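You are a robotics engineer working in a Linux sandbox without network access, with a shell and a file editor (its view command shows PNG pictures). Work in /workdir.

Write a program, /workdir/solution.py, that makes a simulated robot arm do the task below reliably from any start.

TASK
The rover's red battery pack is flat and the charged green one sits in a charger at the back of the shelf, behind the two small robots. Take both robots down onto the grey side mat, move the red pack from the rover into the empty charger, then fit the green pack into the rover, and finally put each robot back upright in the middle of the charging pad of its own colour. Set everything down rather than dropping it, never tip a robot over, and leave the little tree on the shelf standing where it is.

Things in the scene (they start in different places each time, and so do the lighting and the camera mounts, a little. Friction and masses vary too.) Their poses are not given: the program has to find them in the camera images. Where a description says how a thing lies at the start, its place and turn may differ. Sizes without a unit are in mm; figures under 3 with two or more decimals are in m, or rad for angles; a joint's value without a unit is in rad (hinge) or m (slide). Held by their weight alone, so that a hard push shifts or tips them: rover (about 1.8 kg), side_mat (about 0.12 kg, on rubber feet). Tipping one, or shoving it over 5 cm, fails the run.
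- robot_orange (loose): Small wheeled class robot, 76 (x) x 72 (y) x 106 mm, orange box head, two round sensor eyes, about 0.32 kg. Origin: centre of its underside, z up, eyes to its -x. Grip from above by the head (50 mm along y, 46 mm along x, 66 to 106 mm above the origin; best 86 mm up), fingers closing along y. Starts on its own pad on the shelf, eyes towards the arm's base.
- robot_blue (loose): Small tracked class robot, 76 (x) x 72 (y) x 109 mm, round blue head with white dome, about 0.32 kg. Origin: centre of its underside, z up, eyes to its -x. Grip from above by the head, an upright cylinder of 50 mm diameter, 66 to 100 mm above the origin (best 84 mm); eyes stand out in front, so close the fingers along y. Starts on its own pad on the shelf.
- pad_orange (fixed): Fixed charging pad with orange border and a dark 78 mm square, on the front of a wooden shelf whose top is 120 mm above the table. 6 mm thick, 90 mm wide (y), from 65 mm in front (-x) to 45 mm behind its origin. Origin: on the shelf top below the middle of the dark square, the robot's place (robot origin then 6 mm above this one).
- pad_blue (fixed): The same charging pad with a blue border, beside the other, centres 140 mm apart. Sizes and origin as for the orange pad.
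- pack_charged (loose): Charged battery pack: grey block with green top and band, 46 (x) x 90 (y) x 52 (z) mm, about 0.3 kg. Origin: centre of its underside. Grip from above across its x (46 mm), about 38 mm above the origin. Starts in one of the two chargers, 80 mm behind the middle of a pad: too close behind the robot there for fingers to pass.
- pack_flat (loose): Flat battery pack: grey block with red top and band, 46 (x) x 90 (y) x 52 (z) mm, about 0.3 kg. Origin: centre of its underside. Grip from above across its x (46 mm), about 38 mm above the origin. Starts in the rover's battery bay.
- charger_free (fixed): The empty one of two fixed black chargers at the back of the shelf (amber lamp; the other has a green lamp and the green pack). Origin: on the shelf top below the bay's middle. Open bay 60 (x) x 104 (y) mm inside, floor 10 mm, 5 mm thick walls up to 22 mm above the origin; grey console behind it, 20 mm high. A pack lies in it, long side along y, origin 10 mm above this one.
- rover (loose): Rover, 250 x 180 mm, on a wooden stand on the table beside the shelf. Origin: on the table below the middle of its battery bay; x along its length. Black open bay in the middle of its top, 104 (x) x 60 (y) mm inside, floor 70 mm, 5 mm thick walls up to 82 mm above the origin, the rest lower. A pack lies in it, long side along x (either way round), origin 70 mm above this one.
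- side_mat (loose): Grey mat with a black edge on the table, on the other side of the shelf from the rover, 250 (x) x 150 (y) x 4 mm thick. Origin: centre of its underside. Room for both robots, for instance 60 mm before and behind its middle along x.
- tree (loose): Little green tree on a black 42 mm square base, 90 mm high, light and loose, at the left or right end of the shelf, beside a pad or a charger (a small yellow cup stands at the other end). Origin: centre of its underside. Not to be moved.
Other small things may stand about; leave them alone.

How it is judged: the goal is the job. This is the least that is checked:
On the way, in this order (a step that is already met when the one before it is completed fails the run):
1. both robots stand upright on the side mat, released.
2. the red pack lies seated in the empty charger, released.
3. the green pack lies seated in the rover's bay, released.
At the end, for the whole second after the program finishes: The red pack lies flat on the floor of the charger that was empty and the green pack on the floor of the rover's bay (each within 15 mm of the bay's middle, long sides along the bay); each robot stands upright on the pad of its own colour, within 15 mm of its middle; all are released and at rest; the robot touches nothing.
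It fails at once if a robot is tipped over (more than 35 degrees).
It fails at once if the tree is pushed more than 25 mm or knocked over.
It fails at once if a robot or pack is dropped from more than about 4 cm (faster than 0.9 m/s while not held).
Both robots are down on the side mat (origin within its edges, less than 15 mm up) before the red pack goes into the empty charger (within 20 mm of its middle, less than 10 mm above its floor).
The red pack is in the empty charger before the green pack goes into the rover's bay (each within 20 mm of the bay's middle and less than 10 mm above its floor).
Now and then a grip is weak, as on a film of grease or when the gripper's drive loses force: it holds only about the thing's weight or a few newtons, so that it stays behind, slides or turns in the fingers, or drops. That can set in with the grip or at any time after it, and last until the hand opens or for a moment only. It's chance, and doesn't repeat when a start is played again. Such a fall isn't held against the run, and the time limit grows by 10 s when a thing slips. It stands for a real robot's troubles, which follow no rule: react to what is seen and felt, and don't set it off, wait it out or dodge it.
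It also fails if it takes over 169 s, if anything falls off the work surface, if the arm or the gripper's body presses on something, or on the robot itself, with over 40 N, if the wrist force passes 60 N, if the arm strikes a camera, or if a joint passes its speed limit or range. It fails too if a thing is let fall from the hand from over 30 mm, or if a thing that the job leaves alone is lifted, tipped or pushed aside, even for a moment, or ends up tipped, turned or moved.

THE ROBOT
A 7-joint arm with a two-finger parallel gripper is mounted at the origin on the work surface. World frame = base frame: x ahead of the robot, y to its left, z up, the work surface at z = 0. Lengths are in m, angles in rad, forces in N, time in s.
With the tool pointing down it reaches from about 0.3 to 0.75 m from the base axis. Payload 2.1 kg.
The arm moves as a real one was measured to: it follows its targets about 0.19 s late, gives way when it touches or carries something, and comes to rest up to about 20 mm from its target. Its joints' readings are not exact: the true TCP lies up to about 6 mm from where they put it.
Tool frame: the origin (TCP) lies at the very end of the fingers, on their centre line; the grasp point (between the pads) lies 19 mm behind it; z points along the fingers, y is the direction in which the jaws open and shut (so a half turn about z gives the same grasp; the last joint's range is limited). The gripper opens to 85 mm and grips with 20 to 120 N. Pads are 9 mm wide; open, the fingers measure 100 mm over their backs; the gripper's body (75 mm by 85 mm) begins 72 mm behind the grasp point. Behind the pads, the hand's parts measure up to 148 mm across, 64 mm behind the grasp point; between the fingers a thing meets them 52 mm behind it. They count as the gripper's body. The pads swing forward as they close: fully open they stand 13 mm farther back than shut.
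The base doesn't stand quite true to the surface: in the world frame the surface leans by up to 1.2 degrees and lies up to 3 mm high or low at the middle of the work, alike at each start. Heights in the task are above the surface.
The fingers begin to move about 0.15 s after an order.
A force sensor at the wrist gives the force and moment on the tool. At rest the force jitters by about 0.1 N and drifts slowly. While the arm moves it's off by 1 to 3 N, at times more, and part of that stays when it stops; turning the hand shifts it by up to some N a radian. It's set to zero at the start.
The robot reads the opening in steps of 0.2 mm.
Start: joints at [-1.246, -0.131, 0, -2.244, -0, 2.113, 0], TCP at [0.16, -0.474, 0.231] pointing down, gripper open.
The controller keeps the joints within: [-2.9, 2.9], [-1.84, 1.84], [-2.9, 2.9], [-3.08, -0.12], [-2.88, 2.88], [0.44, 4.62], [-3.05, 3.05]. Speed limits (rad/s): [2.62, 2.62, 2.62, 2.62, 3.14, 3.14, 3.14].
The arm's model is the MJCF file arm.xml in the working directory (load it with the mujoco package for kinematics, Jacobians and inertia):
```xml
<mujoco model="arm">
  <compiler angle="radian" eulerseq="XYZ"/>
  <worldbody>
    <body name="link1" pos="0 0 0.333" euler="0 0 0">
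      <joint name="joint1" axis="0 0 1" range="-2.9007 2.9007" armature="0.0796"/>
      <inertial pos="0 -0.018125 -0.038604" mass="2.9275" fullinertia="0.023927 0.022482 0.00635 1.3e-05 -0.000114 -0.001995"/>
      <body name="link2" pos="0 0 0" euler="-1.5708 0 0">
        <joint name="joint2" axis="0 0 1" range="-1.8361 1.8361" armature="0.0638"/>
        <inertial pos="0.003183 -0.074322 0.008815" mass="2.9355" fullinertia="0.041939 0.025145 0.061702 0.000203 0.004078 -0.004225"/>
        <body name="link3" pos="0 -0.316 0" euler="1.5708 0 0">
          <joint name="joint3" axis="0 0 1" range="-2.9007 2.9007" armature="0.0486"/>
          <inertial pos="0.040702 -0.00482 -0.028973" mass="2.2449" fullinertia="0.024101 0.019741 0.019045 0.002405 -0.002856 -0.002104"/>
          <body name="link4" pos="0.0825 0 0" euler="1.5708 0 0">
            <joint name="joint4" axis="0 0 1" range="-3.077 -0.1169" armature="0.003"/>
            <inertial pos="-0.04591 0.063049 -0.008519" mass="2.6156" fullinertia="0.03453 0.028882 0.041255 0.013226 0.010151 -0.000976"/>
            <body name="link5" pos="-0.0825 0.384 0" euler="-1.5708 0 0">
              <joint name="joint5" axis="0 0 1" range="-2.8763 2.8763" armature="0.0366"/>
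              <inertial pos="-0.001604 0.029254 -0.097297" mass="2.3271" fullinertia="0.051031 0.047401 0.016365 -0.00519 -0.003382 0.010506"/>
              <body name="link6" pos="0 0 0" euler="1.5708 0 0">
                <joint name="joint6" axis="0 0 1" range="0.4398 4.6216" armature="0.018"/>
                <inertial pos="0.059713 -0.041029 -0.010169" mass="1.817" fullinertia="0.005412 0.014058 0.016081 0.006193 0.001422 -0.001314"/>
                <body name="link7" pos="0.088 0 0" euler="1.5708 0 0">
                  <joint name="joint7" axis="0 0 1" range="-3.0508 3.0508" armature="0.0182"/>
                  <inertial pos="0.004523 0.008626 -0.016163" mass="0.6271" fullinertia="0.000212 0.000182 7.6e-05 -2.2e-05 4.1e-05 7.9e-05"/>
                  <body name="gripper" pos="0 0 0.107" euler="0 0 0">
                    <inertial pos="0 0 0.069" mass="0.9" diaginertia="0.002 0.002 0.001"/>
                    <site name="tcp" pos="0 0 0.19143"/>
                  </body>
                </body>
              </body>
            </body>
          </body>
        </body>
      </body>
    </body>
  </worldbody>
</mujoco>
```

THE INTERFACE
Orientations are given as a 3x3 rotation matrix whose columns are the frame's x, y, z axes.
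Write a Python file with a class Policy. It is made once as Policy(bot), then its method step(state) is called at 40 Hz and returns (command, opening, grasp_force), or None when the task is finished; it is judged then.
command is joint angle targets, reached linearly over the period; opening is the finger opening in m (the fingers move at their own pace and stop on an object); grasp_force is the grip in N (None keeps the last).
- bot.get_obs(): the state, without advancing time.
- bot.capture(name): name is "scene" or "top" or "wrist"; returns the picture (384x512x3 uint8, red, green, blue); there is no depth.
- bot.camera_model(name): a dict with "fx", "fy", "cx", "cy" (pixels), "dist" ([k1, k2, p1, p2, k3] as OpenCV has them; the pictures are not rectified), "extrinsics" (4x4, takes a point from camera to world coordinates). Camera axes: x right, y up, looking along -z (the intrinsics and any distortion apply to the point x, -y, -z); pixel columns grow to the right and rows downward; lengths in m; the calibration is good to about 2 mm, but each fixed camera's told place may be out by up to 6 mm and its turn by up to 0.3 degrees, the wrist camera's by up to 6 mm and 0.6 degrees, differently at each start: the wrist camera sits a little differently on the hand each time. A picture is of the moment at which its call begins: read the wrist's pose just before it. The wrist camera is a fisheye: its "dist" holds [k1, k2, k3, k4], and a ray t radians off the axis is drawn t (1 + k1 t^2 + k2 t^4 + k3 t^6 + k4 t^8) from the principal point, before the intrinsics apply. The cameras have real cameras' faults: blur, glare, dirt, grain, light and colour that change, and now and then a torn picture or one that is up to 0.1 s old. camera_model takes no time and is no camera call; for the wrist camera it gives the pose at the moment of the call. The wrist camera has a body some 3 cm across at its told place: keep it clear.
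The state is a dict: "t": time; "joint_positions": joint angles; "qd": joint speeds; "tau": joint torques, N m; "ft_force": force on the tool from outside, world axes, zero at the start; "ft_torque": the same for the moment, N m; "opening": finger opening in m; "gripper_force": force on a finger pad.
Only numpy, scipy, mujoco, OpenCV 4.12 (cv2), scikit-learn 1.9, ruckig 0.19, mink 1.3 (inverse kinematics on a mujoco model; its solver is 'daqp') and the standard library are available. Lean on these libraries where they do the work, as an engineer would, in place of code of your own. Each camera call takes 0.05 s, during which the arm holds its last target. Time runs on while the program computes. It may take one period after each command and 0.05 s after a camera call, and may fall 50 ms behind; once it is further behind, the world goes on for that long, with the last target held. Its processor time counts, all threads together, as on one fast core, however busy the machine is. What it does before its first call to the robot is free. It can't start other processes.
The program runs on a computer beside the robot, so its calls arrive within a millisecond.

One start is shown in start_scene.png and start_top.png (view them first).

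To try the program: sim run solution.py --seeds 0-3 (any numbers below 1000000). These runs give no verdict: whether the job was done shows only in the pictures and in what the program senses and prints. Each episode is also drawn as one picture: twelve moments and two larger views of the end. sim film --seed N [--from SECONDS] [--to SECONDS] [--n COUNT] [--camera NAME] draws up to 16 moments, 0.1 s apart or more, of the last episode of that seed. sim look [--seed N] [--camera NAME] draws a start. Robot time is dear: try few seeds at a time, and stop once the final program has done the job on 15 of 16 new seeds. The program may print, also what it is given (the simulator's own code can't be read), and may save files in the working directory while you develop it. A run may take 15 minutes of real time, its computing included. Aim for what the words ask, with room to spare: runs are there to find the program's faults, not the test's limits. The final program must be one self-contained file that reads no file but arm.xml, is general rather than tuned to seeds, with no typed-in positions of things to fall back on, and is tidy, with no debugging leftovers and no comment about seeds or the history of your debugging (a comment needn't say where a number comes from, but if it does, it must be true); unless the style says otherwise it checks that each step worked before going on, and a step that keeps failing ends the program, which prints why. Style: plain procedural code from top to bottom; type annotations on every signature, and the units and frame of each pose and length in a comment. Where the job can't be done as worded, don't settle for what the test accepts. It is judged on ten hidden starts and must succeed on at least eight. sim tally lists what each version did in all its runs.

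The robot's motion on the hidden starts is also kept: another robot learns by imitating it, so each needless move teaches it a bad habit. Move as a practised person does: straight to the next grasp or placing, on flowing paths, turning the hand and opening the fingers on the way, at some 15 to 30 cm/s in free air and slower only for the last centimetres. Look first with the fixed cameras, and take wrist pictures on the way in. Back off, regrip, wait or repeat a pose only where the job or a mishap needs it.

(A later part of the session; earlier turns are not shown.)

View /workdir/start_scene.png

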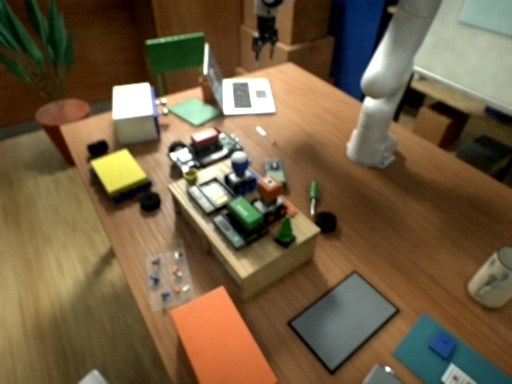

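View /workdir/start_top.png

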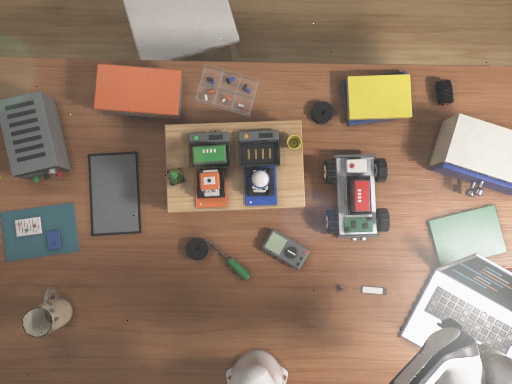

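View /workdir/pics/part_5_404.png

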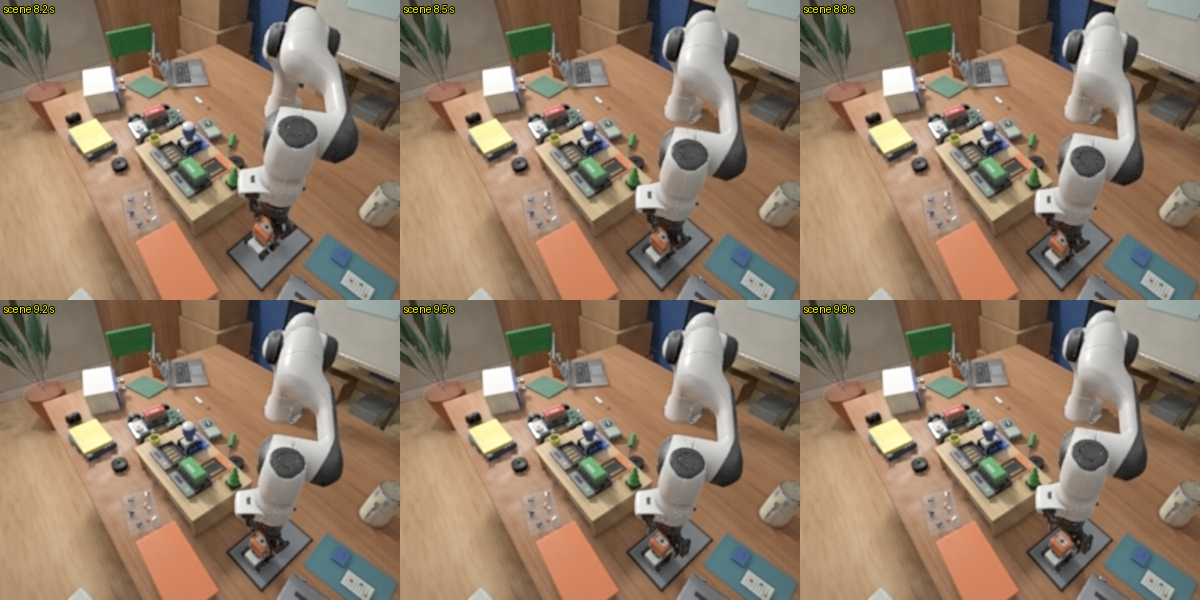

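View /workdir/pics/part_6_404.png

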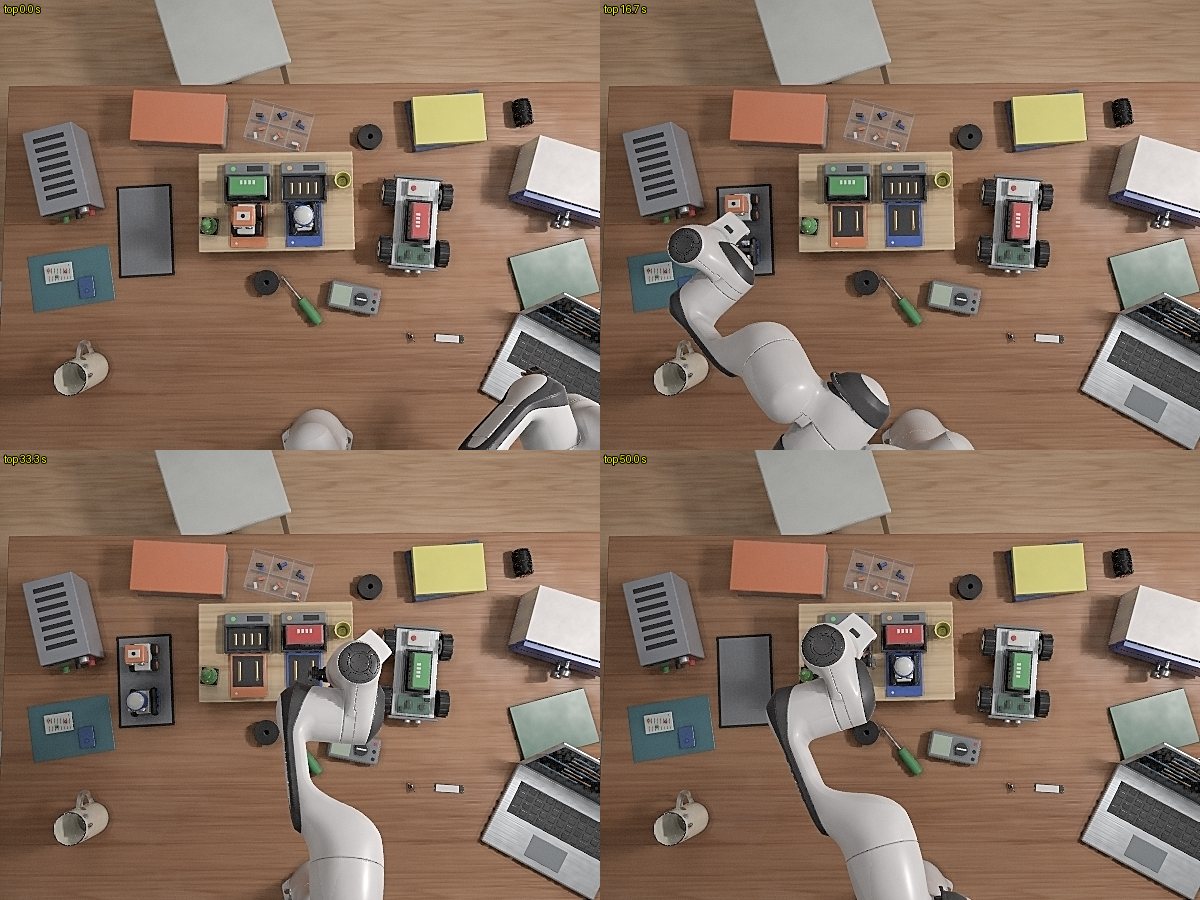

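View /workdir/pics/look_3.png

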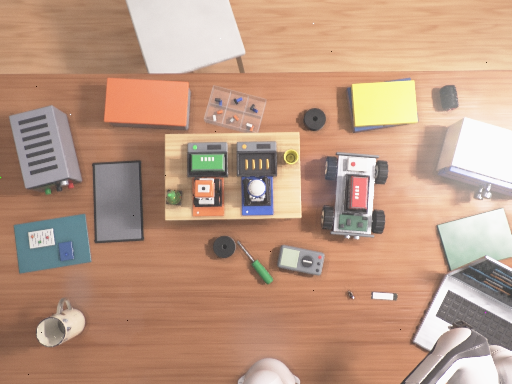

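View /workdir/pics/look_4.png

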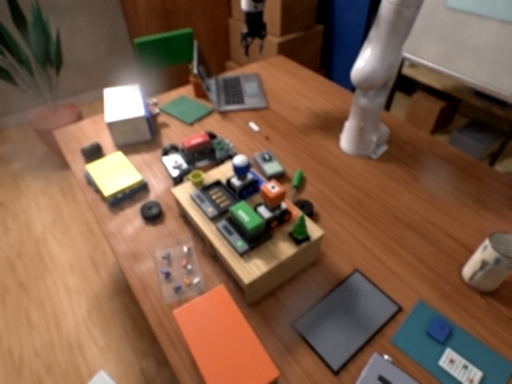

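```bash
cd /workdir; for f in $(grep -l "film_106_40\|film_114_4" /tmp/bash_jobs.*/*/stdout); do echo == $f; grep -v "^$" $f | head -120 | cut -c1-220; done | head -260; sim film --help; sim tally --help
```

```text
usage: sim film [-h] [--seed SEED] [--from START] [--to STOP] [--n N]
                [--camera CAMERA]

options:
  -h, --help       show this help message and exit
  --seed SEED
  --from START
  --to STOP
  --n N
  --camera CAMERA
usage: sim tally [-h] [program]

positional arguments:
  program

options:
  -h, --help  show this help message and exit
```

```bash
cd /workdir; ls /tmp/bash_jobs.*/ | wc -l; grep -rl "404" /tmp/bash_jobs.*/*/stdout 2>/dev/null| head; ls -lat . data | head -40; ls -a /workdir
```

```text
1
data:
total 112784
-rw-r--r-- 1 agent agent 3738438 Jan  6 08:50 end1.png
drwxr-xr-x 2 agent agent    4096 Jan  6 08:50 .
-rw-r--r-- 1 agent agent 3766047 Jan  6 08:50 end0.png
-rw-r--r-- 1 agent agent    4352 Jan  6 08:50 f2.txt
-rw-r--r-- 1 agent agent    4218 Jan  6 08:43 f1.txt
-rw-r--r-- 1 agent agent 2759828 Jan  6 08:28 o.png
-rw-r--r-- 1 agent agent  199049 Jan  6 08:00 o2.png
drwxr-xr-x 5 agent agent    4096 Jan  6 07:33 ..
-rw-r--r-- 1 agent agent 9155792 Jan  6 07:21 survey.pkl
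-rw-r--r-- 1 agent agent 2822530 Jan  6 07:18 sc.png
-rw-r--r-- 1 agent agent 4093999 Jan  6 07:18 tops1.png
-rw-r--r-- 1 agent agent 3913164 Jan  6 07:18 tops0.png
-rw-r--r-- 1 agent agent 5310419 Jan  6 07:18 s15.pkl
-rw-r--r-- 1 agent agent 5310419 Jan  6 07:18 s14.pkl
-rw-r--r-- 1 agent agent 5310419 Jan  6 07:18 s13.pkl
-rw-r--r-- 1 agent agent 5310419 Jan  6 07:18 s12.pkl
-rw-r--r-- 1 agent agent 5310419 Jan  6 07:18 s11.pkl
-rw-r--r-- 1 agent agent 5310419 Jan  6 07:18 s10.pkl
-rw-r--r-- 1 agent agent 5310419 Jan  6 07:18 s9.pkl
-rw-r--r-- 1 agent agent 5310419 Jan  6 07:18 s8.pkl
-rw-r--r-- 1 agent agent 5310419 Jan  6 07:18 s7.pkl
-rw-r--r-- 1 agent agent 5310419 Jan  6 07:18 s6.pkl
-rw-r--r-- 1 agent agent 5310419 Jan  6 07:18 s5.pkl
-rw-r--r-- 1 agent agent 5310419 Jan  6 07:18 s4.pkl
-rw-r--r-- 1 agent agent 5310419 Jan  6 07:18 s3.pkl
-rw-r--r-- 1 agent agent 5310419 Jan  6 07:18 s2.pkl
-rw-r--r-- 1 agent agent 5310419 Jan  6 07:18 s1.pkl
-rw-r--r-- 1 agent agent 5310419 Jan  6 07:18 s0.pkl

.:
total 624
drwxr-xr-x  2 agent agent   4096 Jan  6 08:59 pics
drwxr-xr-x  2 agent agent   4096 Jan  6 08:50 data
-rw-r--r--  1 agent agent  60200 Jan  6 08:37 solution.py
drwxr-xr-x  2 agent agent   4096 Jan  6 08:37 dev
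drwxr-xr-x  5 agent agent   4096 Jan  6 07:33 .
drwxr-xr-x 23 root  root    4096 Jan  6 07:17 ..
-rw-r--r--  1 agent agent   2522 Jan  1  1970 arm.xml
.
..
arm.xml
data
dev
pics
solution.py
start_scene.png
start_top.png
```

```bash
cd /workdir; cat data/f1.txt data/f2.txt | cut -c1-260
```

```bash
cd /workdir; for s in $(seq 400 415); do sim film --seed $s --from 0 --to 200 --n 2 --camera top; done; python -c "
import cv2,glob
for f in sorted(glob.glob('pics/part_*_4*.png'))[:4]: print(f,cv2.imread(f).shape)"
```

```text
seed 400: ran (49.87 s, 0.54 s of it while the program computed)
  peaks (forces smoothed over 0.04 s; joint_speed as a share of its limit): {'wrist_N': 8.15, 'joint_speed': 0.62}
  printed:
    8.5 s: the blue robot is on the mat.
    16.0 s: the orange robot is on the mat.
    24.6 s: the red pack is in the empty charger.
    30.7 s: the green pack is in the rover.
    39.6 s: the orange robot is on its pad.
    47.6 s: the blue robot is on its pad.
seed 401: ran (54.53 s, 0.62 s of it while the program computed)
  peaks (forces smoothed over 0.04 s; joint_speed as a share of its limit): {'wrist_N': 7.98, 'joint_speed': 0.34}
  printed:
    8.7 s: the blue robot is on the mat.
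    16.3 s: the orange robot is on the mat.
    26.1 s: the red pack is in the empty charger.
    28.8 s: trouble with the green pack: it slides in the fingers.
    The green pack has slid out of the fingers.
    35.0 s: the green pack is in the rover.
    44.2 s: the orange robot is on its pad.
    52.2 s: the blue robot is on its pad.
seed 402: ran (50.65 s, 0.55 s of it while the program computed)
  peaks (forces smoothed over 0.04 s; joint_speed as a share of its limit): {'wrist_N': 6.92, 'joint_speed': 0.62}
  printed:
    9.2 s: the blue robot is on the mat.
    16.7 s: the orange robot is on the mat.
    25.2 s: the red pack is in the empty charger.
    31.4 s: the green pack is in the rover.
    40.5 s: the orange robot is on its pad.
    48.4 s: the blue robot is on its pad.
seed 403: ran (50.55 s, 0.62 s of it while the program computed)
  peaks (forces smoothed over 0.04 s; joint_speed as a share of its limit): {'wrist_N': 9.29, 'joint_speed': 0.62}
  printed:
    9.1 s: the blue robot is on the mat.
    16.6 s: the orange robot is on the mat.
    25.1 s: the red pack is in the empty charger.
    31.3 s: the green pack is in the rover.
    40.4 s: the orange robot is on its pad.
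    48.2 s: the blue robot is on its pad.
seed 404: ran (51.02 s, 0.57 s of it while the program computed)
  peaks (forces smoothed over 0.04 s; joint_speed as a share of its limit): {'wrist_N': 18.36, 'joint_speed': 0.61}
  printed:
    9.4 s: the orange robot is on the mat.
    17.1 s: the blue robot is on the mat.
    25.6 s: the red pack is in the empty charger.
    31.7 s: the green pack is in the rover.
    40.5 s: the blue robot is on its pad.
    48.7 s: the orange robot is on its pad.
seed 405: ran (49.24 s, 0.52 s of it while the program computed)
  peaks (forces smoothed over 0.04 s; joint_speed as a share of its limit): {'wrist_N': 7.36, 'joint_speed': 0.63}
  printed:
    7.9 s: the blue robot is on the mat.
    15.4 s: the orange robot is on the mat.
    24.0 s: the red pack is in the empty charger.
    30.0 s: the green pack is in the rover.
    39.1 s: the orange robot is on its pad.
    47.0 s: the blue robot is on its pad.
seed 406: ran (50.59 s, 0.44 s of it while the program computed)
  peaks (forces smoothed over 0.04 s; joint_speed as a share of its limit): {'wrist_N': 8.54, 'joint_speed': 0.34}
  printed:
    8.4 s: the blue robot is on the mat.
    16.0 s: the orange robot is on the mat.
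    25.0 s: the red pack is in the empty charger.
    31.1 s: the green pack is in the rover.
    40.4 s: the orange robot is on its pad.
    48.3 s: the blue robot is on its pad.
seed 407: ran (50.43 s, 0.38 s of it while the program computed)
  peaks (forces smoothed over 0.04 s; joint_speed as a share of its limit): {'wrist_N': 9.33, 'joint_speed': 0.62}
  printed:
    8.8 s: the orange robot is on the mat.
    16.4 s: the blue robot is on the mat.
    24.9 s: the red pack is in the empty charger.
    31.1 s: the green pack is in the rover.
    40.1 s: the blue robot is on its pad.
    48.1 s: the orange robot is on its pad.
seed 400 drawn, picture: /workdir/pics/film_106_400.png
seed 401 drawn, picture: /workdir/pics/film_106_401.png
seed 402 drawn, picture: /workdir/pics/film_106_402.png
seed 403 drawn, picture: /workdir/pics/film_106_403.png
seed 404 drawn, picture: /workdir/pics/film_106_404.png
seed 405 drawn, picture: /workdir/pics/film_106_405.png
seed 406 drawn, picture: /workdir/pics/film_106_406.png
seed 407 drawn, picture: /workdir/pics/film_106_407.png
8 run
seed 408: ran (52.01 s, 0.48 s of it while the program computed)
  peaks (forces smoothed over 0.04 s; joint_speed as a share of its limit): {'wrist_N': 7.14, 'joint_speed': 0.38}
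  printed:
    9.0 s: the orange robot is on the mat.
    16.7 s: the blue robot is on the mat.
    26.1 s: the red pack is in the empty charger.
    32.3 s: the green pack is in the rover.
    41.7 s: the blue robot is on its pad.
    49.7 s: the orange robot is on its pad.
seed 409: ran (58.02 s, 0.54 s of it while the program computed)
  peaks (forces smoothed over 0.04 s; joint_speed as a share of its limit): {'wrist_N': 8.93, 'joint_speed': 0.59}
  printed:
    8.6 s: the blue robot is on the mat.
    16.2 s: the orange robot is on the mat.
    24.7 s: the red pack is in the empty charger.
    27.5 s: trouble with the green pack: it slipped out of the fingers.
    34.1 s: the green pack is in the rover.
    43.0 s: the orange robot is on its pad.
    47.1 s: trouble with the blue robot: it slides in the fingers.
    55.7 s: the blue robot is on its pad.
seed 410: ran (50.63 s, 0.47 s of it while the program computed)
  peaks (forces smoothed over 0.04 s; joint_speed as a share of its limit): {'wrist_N': 7.11, 'joint_speed': 0.33}
  printed:
    8.7 s: the blue robot is on the mat.
    16.3 s: the orange robot is on the mat.
    25.0 s: the red pack is in the empty charger.
    31.2 s: the green pack is in the rover.
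    40.3 s: the orange robot is on its pad.
    48.4 s: the blue robot is on its pad.
seed 411: ran (53.2 s, 0.42 s of it while the program computed)
  peaks (forces smoothed over 0.04 s; joint_speed as a share of its limit): {'wrist_N': 6.74, 'joint_speed': 0.34}
  printed:
    8.3 s: the blue robot is on the mat.
    16.0 s: the orange robot is on the mat.
    24.9 s: the red pack is in the empty charger.
    31.0 s: the green pack is in the rover.
    40.2 s: the orange robot is on its pad.
    44.5 s: trouble with the blue robot: it slides in the fingers.
    The blue robot has slid out of the fingers.
    50.9 s: the blue robot is on its pad.
seed 412: ran (51.15 s, 0.47 s of it while the program computed)
  peaks (forces smoothed over 0.04 s; joint_speed as a share of its limit): {'wrist_N': 9.45, 'joint_speed': 0.28}
  printed:
    8.9 s: the blue robot is on the mat.
    16.6 s: the orange robot is on the mat.
    25.6 s: the red pack is in the empty charger.
    31.8 s: the green pack is in the rover.
    41.0 s: the orange robot is on its pad.
    48.9 s: the blue robot is on its pad.
seed 413: ran (50.2 s, 0.47 s of it while the program computed)
  peaks (forces smoothed over 0.04 s; joint_speed as a share of its limit): {'wrist_N': 6.82, 'joint_speed': 0.6}
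  printed:
    8.2 s: the blue robot is on the mat.
    15.7 s: the orange robot is on the mat.
    24.3 s: the red pack is in the empty charger.
    30.8 s: the green pack is in the rover.
    39.8 s: the orange robot is on its pad.
    47.9 s: the blue robot is on its pad.
seed 414: ran (51.04 s, 0.67 s of it while the program computed)
  peaks (forces smoothed over 0.04 s; joint_speed as a share of its limit): {'wrist_N': 7.7, 'joint_speed': 0.37}
  printed:
    9.0 s: the orange robot is on the mat.
    16.9 s: the blue robot is on the mat.
    25.8 s: the red pack is in the empty charger.
    31.8 s: the green pack is in the rover.
    41.1 s: the blue robot is on its pad.
    48.8 s: the orange robot is on its pad.
seed 415: ran (50.65 s, 0.45 s of it while the program computed)
  peaks (forces smoothed over 0.04 s; joint_speed as a share of its limit): {'wrist_N': 8.63, 'joint_speed': 0.31}
  printed:
    8.8 s: the blue robot is on the mat.
    16.4 s: the orange robot is on the mat.
    25.1 s: the red pack is in the empty charger.
    31.4 s: the green pack is in the rover.
    40.5 s: the orange robot is on its pad.
    48.4 s: the blue robot is on its pad.
seed 408 drawn, picture: /workdir/pics/film_114_408.png
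seed 409 drawn, picture: /workdir/pics/film_114_409.png
seed 410 drawn, picture: /workdir/pics/film_114_410.png
seed 411 drawn, picture: /workdir/pics/film_114_411.png
seed 412 drawn, picture: /workdir/pics/film_114_412.png
seed 413 drawn, picture: /workdir/pics/film_114_413.png
seed 414 drawn, picture: /workdir/pics/film_114_414.png
seed 415 drawn, picture: /workdir/pics/film_114_415.png
8 run
```

```text
picture: /workdir/pics/part_7_400.png
picture: /workdir/pics/part_8_401.png
picture: /workdir/pics/part_9_402.png
picture: /workdir/pics/part_10_403.png
picture: /workdir/pics/part_11_404.png
picture: /workdir/pics/part_12_405.png
picture: /workdir/pics/part_13_406.png
picture: /workdir/pics/part_14_407.png
picture: /workdir/pics/part_15_408.png
picture: /workdir/pics/part_16_409.png
picture: /workdir/pics/part_17_410.png
picture: /workdir/pics/part_18_411.png
picture: /workdir/pics/part_19_412.png
picture: /workdir/pics/part_20_413.png
picture: /workdir/pics/part_21_414.png
picture: /workdir/pics/part_22_415.png
pics/part_0_4.png (675, 1200, 3)
pics/part_10_403.png (450, 1200, 3)
pics/part_11_404.png (450, 1200, 3)
pics/part_12_405.png (450, 1200, 3)
```

```bash
cd /workdir; python -c "
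import cv2,glob,numpy as np
t=[]
for i,s in enumerate(range(400,416)):
    im=cv2.imread(f'pics/part_{7+i}_{s}.png'); a,b=im[:,:600].astype(float),im[:,600:].astype(float)
    d=np.clip(128+2*(b-a),0,255).astype('uint8')[100:340,60:540]
    d=d.copy(); cv2.putText(d,str(s),(5,20),0,0.7,(0,0,255),2); t.append(d)
for k in range(2):
    u=t[8*k:8*k+8]
    cv2.imwrite(f'data/diff{k}.png',cv2.resize(np.vstack([np.hstack(u[i:i+2]) for i in range(0,8,2)]),None,fx=1.5,fy=1.5))
"
```

View /workdir/data/diff0.png

View /workdir/data/diff1.png

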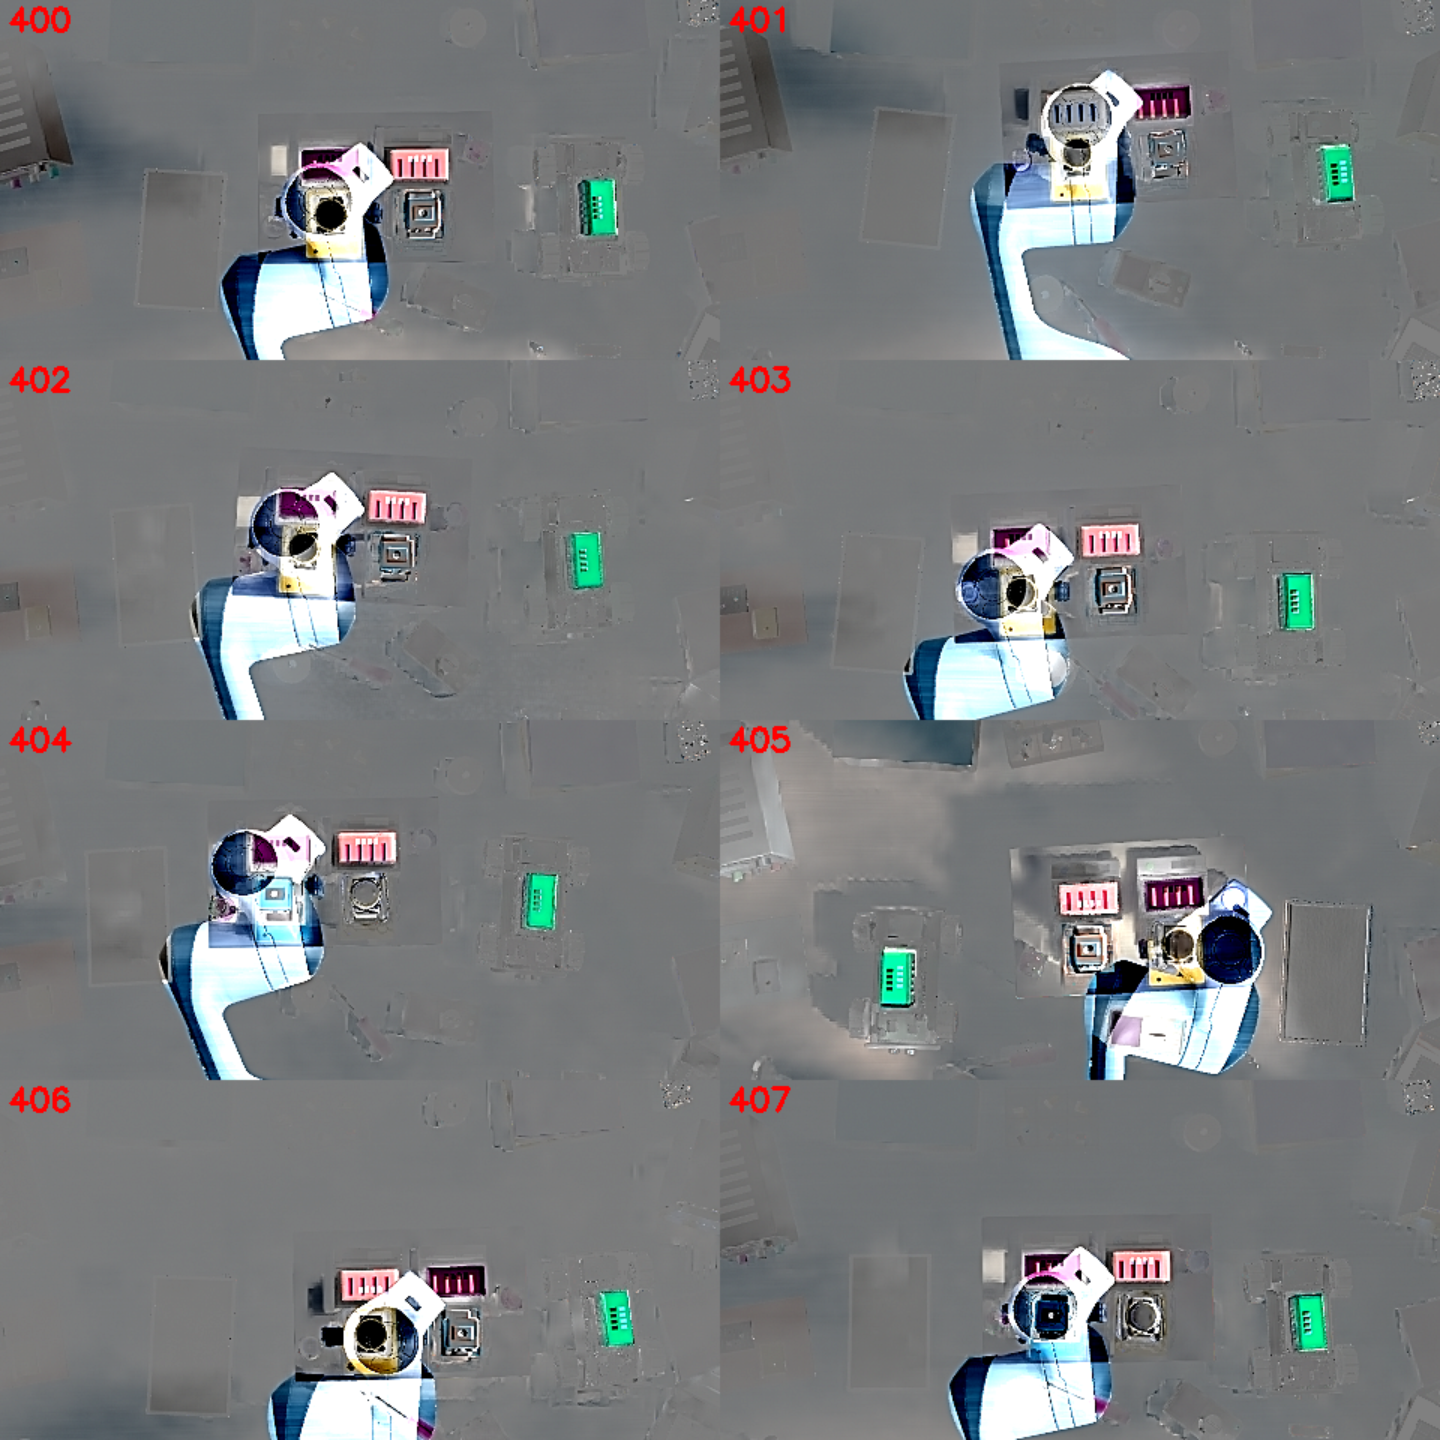

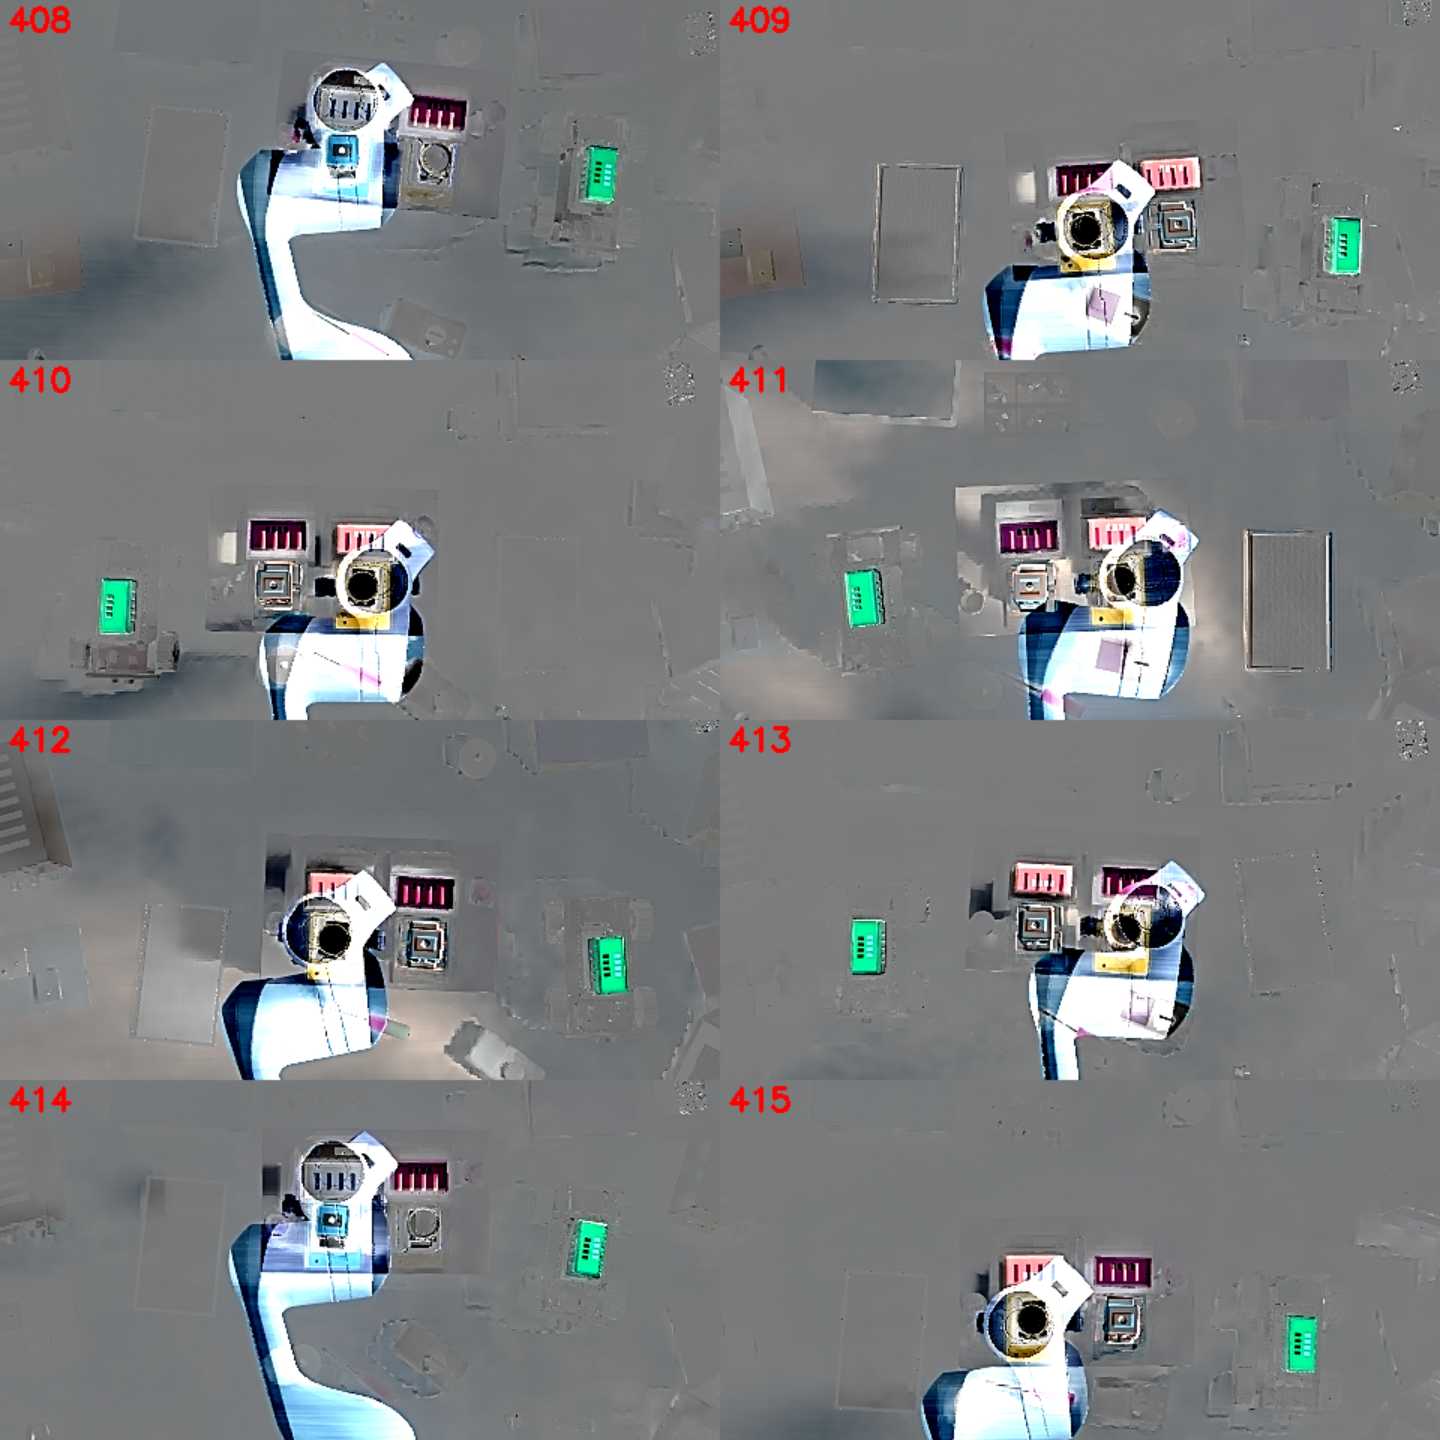

